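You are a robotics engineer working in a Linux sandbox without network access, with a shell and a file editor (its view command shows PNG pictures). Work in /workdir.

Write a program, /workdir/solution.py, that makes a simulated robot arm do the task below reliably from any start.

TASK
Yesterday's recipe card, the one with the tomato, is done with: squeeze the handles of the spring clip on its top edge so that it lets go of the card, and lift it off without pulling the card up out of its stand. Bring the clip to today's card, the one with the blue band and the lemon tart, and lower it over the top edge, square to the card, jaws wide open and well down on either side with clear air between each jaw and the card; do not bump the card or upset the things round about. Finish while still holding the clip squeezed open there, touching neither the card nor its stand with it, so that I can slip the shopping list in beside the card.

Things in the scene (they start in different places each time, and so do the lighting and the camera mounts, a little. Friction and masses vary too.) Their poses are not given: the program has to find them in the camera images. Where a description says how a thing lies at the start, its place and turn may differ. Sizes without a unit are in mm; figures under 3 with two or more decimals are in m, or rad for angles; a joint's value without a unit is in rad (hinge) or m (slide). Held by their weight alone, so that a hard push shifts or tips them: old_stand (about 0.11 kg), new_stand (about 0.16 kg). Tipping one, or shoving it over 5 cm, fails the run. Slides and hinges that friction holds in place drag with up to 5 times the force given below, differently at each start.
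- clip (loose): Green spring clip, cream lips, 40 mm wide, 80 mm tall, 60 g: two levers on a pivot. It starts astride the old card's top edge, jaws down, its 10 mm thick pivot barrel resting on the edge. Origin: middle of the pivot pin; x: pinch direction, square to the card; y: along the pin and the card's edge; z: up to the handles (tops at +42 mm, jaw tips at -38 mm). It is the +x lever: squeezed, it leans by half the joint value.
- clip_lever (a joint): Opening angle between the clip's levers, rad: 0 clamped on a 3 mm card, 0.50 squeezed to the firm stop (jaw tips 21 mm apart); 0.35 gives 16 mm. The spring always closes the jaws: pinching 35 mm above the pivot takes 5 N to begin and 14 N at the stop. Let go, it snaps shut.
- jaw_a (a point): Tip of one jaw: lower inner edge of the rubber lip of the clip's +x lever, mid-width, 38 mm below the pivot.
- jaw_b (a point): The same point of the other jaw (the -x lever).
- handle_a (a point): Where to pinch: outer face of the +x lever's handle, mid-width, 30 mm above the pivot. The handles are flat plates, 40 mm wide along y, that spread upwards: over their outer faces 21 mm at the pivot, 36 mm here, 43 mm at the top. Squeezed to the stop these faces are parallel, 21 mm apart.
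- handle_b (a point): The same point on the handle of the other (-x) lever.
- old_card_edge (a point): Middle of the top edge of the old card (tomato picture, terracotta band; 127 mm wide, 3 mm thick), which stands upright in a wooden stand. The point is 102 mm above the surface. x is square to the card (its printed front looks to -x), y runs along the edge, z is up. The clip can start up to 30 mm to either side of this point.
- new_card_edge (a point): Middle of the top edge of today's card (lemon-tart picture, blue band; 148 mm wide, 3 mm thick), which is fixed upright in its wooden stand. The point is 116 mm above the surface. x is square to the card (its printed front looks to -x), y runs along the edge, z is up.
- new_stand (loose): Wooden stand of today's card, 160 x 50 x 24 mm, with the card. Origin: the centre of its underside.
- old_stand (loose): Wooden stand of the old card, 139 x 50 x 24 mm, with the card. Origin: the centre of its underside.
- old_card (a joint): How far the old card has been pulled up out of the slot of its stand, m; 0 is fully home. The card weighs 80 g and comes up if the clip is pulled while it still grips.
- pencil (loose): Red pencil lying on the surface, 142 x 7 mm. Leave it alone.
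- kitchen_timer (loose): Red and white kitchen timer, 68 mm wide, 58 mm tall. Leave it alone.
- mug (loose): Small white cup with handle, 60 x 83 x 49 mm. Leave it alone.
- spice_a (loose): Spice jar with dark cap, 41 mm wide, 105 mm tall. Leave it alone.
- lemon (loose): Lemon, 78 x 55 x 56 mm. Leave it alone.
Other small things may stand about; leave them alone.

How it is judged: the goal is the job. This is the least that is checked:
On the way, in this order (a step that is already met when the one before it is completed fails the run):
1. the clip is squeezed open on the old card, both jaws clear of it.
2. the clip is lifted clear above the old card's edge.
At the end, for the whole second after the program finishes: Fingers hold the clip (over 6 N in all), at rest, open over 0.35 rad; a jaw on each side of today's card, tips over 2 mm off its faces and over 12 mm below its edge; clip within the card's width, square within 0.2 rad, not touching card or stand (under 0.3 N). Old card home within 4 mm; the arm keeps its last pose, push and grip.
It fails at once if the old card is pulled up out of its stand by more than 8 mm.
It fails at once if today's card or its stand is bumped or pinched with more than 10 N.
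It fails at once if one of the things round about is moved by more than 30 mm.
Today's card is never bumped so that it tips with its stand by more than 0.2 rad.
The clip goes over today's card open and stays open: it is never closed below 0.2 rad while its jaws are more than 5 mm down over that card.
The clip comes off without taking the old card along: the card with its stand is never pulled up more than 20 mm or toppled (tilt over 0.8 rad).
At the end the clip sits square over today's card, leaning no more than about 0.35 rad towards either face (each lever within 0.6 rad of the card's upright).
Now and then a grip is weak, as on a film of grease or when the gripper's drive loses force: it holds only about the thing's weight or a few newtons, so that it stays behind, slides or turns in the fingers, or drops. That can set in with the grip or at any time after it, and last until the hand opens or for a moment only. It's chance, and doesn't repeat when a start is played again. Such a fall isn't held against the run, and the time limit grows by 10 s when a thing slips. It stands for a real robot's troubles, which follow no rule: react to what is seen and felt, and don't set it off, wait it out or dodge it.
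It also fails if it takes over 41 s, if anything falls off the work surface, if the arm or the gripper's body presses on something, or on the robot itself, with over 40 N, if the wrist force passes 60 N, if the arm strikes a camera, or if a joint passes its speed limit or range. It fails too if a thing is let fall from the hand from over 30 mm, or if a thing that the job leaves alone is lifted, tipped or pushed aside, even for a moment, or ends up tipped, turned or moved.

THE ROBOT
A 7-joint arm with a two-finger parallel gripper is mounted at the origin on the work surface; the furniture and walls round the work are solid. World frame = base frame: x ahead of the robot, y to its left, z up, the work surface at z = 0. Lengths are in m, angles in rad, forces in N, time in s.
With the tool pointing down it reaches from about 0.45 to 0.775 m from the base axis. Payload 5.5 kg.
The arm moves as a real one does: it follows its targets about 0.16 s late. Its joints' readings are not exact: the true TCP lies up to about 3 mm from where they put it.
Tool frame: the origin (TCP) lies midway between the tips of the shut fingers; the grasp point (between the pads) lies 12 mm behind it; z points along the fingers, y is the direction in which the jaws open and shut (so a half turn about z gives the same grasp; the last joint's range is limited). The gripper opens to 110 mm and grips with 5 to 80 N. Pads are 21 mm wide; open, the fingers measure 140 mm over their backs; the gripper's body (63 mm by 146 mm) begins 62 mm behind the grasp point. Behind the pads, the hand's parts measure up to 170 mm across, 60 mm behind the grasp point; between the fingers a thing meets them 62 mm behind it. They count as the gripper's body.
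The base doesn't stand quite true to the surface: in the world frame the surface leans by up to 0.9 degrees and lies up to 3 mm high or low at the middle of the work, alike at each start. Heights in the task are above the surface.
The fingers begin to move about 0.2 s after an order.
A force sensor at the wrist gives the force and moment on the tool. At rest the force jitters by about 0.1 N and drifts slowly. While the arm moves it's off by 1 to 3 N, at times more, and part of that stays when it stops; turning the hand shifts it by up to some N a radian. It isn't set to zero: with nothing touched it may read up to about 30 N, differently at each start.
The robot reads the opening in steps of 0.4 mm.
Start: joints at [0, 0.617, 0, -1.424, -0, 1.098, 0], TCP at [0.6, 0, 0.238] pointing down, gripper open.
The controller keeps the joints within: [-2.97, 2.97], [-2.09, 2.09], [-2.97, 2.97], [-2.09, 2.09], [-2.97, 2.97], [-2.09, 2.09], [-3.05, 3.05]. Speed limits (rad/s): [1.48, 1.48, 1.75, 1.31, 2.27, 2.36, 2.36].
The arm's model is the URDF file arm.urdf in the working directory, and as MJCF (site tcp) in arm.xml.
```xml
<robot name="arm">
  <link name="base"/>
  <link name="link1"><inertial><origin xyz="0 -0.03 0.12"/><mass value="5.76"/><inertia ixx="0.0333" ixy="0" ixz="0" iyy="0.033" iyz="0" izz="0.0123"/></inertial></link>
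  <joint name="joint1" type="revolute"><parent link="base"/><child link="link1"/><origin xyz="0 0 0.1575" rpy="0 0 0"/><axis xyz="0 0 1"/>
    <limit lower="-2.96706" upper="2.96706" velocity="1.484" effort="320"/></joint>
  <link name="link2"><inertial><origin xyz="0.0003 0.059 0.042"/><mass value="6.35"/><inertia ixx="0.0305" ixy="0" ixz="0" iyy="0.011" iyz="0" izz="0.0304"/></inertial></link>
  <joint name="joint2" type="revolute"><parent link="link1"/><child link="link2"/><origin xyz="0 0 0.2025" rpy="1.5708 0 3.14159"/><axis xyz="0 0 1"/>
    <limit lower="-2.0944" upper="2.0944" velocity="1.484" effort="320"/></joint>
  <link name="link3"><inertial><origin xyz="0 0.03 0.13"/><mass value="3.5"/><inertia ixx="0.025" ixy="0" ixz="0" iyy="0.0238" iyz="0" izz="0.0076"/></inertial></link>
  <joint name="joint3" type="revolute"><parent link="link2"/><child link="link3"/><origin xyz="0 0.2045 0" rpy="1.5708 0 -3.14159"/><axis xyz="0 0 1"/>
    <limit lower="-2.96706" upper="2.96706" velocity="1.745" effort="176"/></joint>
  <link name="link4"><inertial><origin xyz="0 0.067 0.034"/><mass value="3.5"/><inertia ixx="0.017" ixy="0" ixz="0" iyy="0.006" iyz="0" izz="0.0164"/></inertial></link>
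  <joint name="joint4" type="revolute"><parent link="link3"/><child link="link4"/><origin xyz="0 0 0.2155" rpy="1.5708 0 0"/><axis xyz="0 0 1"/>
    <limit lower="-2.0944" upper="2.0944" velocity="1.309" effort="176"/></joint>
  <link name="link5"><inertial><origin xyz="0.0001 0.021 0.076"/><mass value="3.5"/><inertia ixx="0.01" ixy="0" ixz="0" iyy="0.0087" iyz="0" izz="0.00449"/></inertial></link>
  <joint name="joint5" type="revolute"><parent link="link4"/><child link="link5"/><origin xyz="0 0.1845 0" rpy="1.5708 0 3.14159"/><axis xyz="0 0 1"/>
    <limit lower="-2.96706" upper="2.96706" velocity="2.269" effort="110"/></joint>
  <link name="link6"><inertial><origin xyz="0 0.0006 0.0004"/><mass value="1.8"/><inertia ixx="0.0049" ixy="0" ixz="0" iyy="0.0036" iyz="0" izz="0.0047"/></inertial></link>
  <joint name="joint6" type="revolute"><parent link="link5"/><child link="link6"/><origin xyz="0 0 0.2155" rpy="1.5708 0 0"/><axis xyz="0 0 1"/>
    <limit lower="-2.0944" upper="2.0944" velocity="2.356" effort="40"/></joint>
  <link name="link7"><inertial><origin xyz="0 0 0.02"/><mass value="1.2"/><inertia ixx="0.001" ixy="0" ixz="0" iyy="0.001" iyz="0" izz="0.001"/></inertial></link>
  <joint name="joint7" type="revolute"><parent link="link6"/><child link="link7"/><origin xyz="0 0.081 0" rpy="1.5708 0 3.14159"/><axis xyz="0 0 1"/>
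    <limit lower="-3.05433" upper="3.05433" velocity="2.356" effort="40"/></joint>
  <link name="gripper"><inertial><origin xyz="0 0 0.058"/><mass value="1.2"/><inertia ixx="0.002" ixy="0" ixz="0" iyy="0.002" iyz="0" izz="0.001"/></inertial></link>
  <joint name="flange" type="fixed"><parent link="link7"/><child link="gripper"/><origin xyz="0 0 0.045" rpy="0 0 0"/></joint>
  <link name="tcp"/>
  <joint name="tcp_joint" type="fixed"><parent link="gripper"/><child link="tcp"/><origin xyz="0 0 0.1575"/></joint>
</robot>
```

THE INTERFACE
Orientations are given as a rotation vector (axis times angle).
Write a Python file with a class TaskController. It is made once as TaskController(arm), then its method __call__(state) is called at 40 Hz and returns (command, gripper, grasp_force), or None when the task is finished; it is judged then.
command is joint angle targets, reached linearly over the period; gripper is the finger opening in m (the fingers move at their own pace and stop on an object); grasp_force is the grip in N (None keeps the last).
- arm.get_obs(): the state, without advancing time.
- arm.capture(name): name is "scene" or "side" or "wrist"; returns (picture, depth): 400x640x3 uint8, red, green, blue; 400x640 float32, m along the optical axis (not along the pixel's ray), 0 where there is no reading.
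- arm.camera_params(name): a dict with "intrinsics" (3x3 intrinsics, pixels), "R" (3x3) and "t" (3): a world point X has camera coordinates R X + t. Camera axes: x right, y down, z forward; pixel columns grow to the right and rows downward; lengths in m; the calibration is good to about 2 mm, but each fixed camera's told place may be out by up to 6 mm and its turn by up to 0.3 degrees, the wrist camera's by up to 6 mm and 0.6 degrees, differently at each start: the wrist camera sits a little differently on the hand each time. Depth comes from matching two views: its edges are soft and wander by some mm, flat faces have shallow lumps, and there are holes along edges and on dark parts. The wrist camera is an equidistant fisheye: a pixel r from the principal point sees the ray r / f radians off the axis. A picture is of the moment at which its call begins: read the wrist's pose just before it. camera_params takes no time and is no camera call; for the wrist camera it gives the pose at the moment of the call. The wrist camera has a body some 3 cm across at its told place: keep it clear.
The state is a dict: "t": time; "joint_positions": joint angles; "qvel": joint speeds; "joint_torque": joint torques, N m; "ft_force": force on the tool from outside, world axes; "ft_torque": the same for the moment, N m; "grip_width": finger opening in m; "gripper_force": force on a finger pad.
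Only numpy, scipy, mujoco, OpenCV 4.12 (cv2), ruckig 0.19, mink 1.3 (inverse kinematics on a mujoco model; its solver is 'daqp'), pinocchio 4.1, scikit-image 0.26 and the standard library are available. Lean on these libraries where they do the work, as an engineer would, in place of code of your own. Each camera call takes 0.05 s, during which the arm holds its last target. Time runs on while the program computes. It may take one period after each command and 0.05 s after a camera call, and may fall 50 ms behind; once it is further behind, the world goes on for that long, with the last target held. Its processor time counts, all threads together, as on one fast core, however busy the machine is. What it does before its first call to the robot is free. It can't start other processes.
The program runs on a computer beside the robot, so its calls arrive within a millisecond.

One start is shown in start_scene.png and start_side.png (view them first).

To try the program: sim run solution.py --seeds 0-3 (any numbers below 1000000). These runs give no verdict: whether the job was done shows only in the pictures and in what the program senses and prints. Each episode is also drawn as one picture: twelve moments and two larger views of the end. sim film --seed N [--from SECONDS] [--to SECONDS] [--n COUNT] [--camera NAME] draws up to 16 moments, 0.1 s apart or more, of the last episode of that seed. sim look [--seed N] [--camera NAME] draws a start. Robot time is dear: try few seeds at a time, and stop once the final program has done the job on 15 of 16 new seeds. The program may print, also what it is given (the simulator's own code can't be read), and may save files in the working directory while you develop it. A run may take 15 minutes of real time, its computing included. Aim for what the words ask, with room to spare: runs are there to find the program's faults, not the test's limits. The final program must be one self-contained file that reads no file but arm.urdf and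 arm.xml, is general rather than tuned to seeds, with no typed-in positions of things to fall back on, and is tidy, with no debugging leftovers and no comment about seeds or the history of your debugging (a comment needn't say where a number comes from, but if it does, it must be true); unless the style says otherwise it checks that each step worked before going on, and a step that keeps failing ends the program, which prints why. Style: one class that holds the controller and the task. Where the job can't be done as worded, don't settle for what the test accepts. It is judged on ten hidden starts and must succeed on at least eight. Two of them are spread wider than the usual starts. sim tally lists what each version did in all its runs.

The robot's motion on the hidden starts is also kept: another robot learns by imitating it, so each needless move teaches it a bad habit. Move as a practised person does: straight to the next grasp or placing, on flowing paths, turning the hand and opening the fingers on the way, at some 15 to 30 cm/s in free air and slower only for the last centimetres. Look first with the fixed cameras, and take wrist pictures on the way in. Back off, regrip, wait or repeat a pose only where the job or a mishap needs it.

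View /workdir/start_scene.png

View /workdir/start_side.png

```bash
cd /workdir; ls -la; cat arm.xml; sim --help; nproc
```

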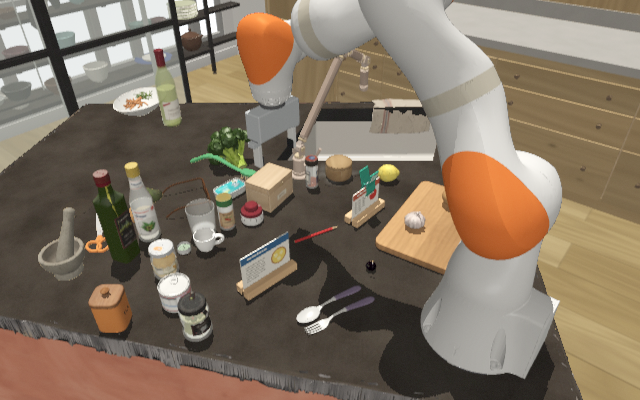

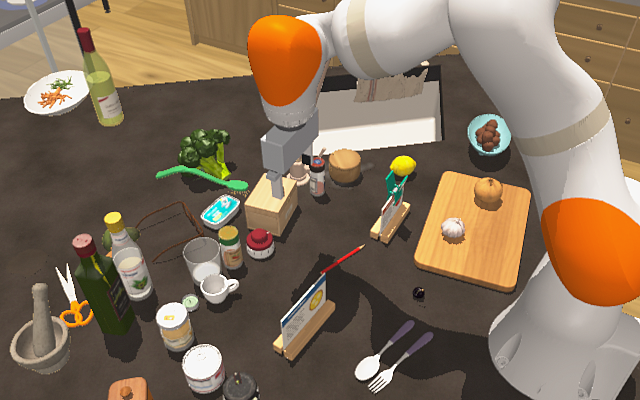

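```text
total 752
drwxr-xr-x  3 agent agent   4096 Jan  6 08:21 .
drwxr-xr-x 23 root  root    4096 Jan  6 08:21 ..
-rw-r--r--  1 agent agent   3287 Jan  1  1970 arm.urdf
-rw-r--r--  1 agent agent   2241 Jan  1  1970 arm.xml
drwxr-xr-x  2 agent agent   4096 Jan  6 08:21 pics
-rw-r--r--  1 agent agent 370701 Jan  1  1970 start_scene.png
-rw-r--r--  1 agent agent 376438 Jan  1  1970 start_side.png
<mujoco model="arm">
  <compiler angle="radian" eulerseq="XYZ"/>
  <worldbody>
    <body name="link1" pos="0 0 0.1575" euler="0 0 0">
      <joint name="joint1" axis="0 0 1" range="-2.96706 2.96706" armature="6.61"/>
      <inertial pos="0 -0.03 0.12" mass="5.76" fullinertia="0.0333 0.033 0.0123 0 0 0"/>
      <body name="link2" pos="0 0 0.2025" euler="1.5708 0 3.14159">
        <joint name="joint2" axis="0 0 1" range="-2.0944 2.0944" armature="6.61"/>
        <inertial pos="0.0003 0.059 0.042" mass="6.35" fullinertia="0.0305 0.011 0.0304 0 0 0"/>
        <body name="link3" pos="0 0.2045 0" euler="1.5708 0 -3.14159">
          <joint name="joint3" axis="0 0 1" range="-2.96706 2.96706" armature="3.13"/>
          <inertial pos="0 0.03 0.13" mass="3.5" fullinertia="0.025 0.0238 0.0076 0 0 0"/>
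          <body name="link4" pos="0 0 0.2155" euler="1.5708 0 0">
            <joint name="joint4" axis="0 0 1" range="-2.0944 2.0944" armature="3.13"/>
            <inertial pos="0 0.067 0.034" mass="3.5" fullinertia="0.017 0.006 0.0164 0 0 0"/>
            <body name="link5" pos="0 0.1845 0" euler="1.5708 0 3.14159">
              <joint name="joint5" axis="0 0 1" range="-2.96706 2.96706" armature="1.76"/>
              <inertial pos="0.0001 0.021 0.076" mass="3.5" fullinertia="0.01 0.0087 0.00449 0 0 0"/>
              <body name="link6" pos="0 0 0.2155" euler="1.5708 0 0">
                <joint name="joint6" axis="0 0 1" range="-2.0944 2.0944" armature="0.514"/>
                <inertial pos="0 0.0006 0.0004" mass="1.8" fullinertia="0.0049 0.0036 0.0047 0 0 0"/>
                <body name="link7" pos="0 0.081 0" euler="1.5708 0 3.14159">
                  <joint name="joint7" axis="0 0 1" range="-3.05433 3.05433" armature="0.504"/>
                  <inertial pos="0 0 0.02" mass="1.2" fullinertia="0.001 0.001 0.001 0 0 0"/>
                  <body name="gripper" pos="0 0 0.045" euler="0 0 0">
                    <inertial pos="0 0 0.058" mass="1.2" diaginertia="0.002 0.002 0.001"/>
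                    <site name="tcp" pos="0 0 0.1575"/>
                  </body>
                </body>
              </body>
            </body>
          </body>
        </body>
      </body>
    </body>
  </worldbody>
</mujoco>usage: sim [-h] {run,look,film,tally} ...

positional arguments:
  {run,look,film,tally}

options:
  -h, --help            show this help message and exit
4
```

```bash
cd /workdir; sim run --help; sim look --help; sim film --help; ls pics; python -c "import matplotlib; print(matplotlib.__version__)"; python -V
cat > grab.py <<'E'
import numpy as np, pickle, os, time
class TaskController:
    def __init__(s, arm):
        s.arm=arm
    def __call__(s, st):
        d={'st':st}
        for n in ('scene','side','wrist'):
            p=s.arm.camera_params(n); im,dp=s.arm.capture(n); d[n]=(im,dp,p)
        os.makedirs('data',exist_ok=True)
        k=len(os.listdir('data'))
        pickle.dump(d,open(f'data/s{time.time():.3f}.pkl','wb'))
        print(st, {n:d[n][2] for n in ('scene','side','wrist')})
        return None
E
sim run grab.py --seeds 0-0
```

```text
usage: sim run [-h] [--seeds SEEDS] [--film] program

positional arguments:
  program

options:
  -h, --help     show this help message and exit
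  --seeds SEEDS
  --film
usage: sim look [-h] [--seed SEED] [--camera CAMERA]

options:
  -h, --help       show this help message and exit
  --seed SEED
  --camera CAMERA
usage: sim film [-h] [--seed SEED] [--from START] [--to STOP] [--n N]
                [--camera CAMERA]

options:
  -h, --help       show this help message and exit
  --seed SEED
  --from START
  --to STOP
  --n N
  --camera CAMERA
Python 3.13.15
seed 0: ran (1.45 s)
  peaks (forces smoothed over 0.04 s; joint_speed as a share of its limit): {'wrist_N': 0.03, 'joint_speed': 0.0}
  printed:
    {'t': 0.0, 'joint_positions': array([-3.32015884e-06,  6.17298301e-01,  6.19184787e-06, -1.42439839e+00,
           -3.69510563e-08,  1.09828997e+00,  6.09875439e-06]), 'qvel': array([-0.00176496, -0.00090946, -0.00144412, -0.00019028,  0.00083539,
            0.00284949,  0.00026257]), 'joint_torque': array([ 2.99068735e-02, -5.97450808e+01, -4.07879420e-01,  2.49134513e+01,
           -6.41745582e-01, -5.14850454e-02,  6.88702314e-02]), 'ft_force': array([  3.79974753,   7.21328227, -12.07651691]), 'ft_torque': array([ 0.35486426, -0.16332585,  0.0114834 ]), 'gripper_force': 0.0, 'grip_width': 0.11041000000000001} {'scene': {'intrinsics': array([[479.29164915,   0.        , 314.55783431],
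           [  0.        , 479.29164915, 196.0315919 ],
           [  0.        ,   0.        ,   1.        ]]), 'R': array([[-0.78405692, -0.62060233, -0.0103681 ],
           [-0.35630184,  0.46369702, -0.81119299],
           [ 0.50823592, -0.63232731, -0.58468661]]), 't': array([0.35501039, 0.31364507, 1.09386043])}, 'side': {'intrinsics': array([[557.65370443,   0.        , 329.29998035],
           [  0.        , 557.65370443, 210.82853591],
           [  0.        ,   0.        ,   1.        ]]), 'R': array([[-0.89822958, -0.43952274,  0.0018382 ],
           [-0.29773615,  0.60538062, -0.7381514 ],
           [ 0.32332152, -0.66357672, -0.67463259]]), 't': array([0.44485957, 0.29476523, 1.16340697])}, 'wrist': {'intrinsics': array([[309.70691629,   0.        , 321.91375476],
           [  0.        , 309.70691629, 199.82294208],
           [  0.        ,   0.        ,   1.        ]]), 'R': array([[ 1.22708169e-03, -9.99999246e-01,  4.11355624e-05],
           [-9.53861649e-01, -1.15811632e-03,  3.00244256e-01],
           [-3.00243982e-01, -4.07661864e-04, -9.53862351e-01]]), 't': array([0.01223258, 0.53381199, 0.56171236])}}
1 run
Traceback (most recent call last):
  File "<string>", line 1, in <module>
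    import matplotlib; print(matplotlib.__version__)
    ^^^^^^^^^^^^^^^^^
ModuleNotFoundError: No module named 'matplotlib'
```

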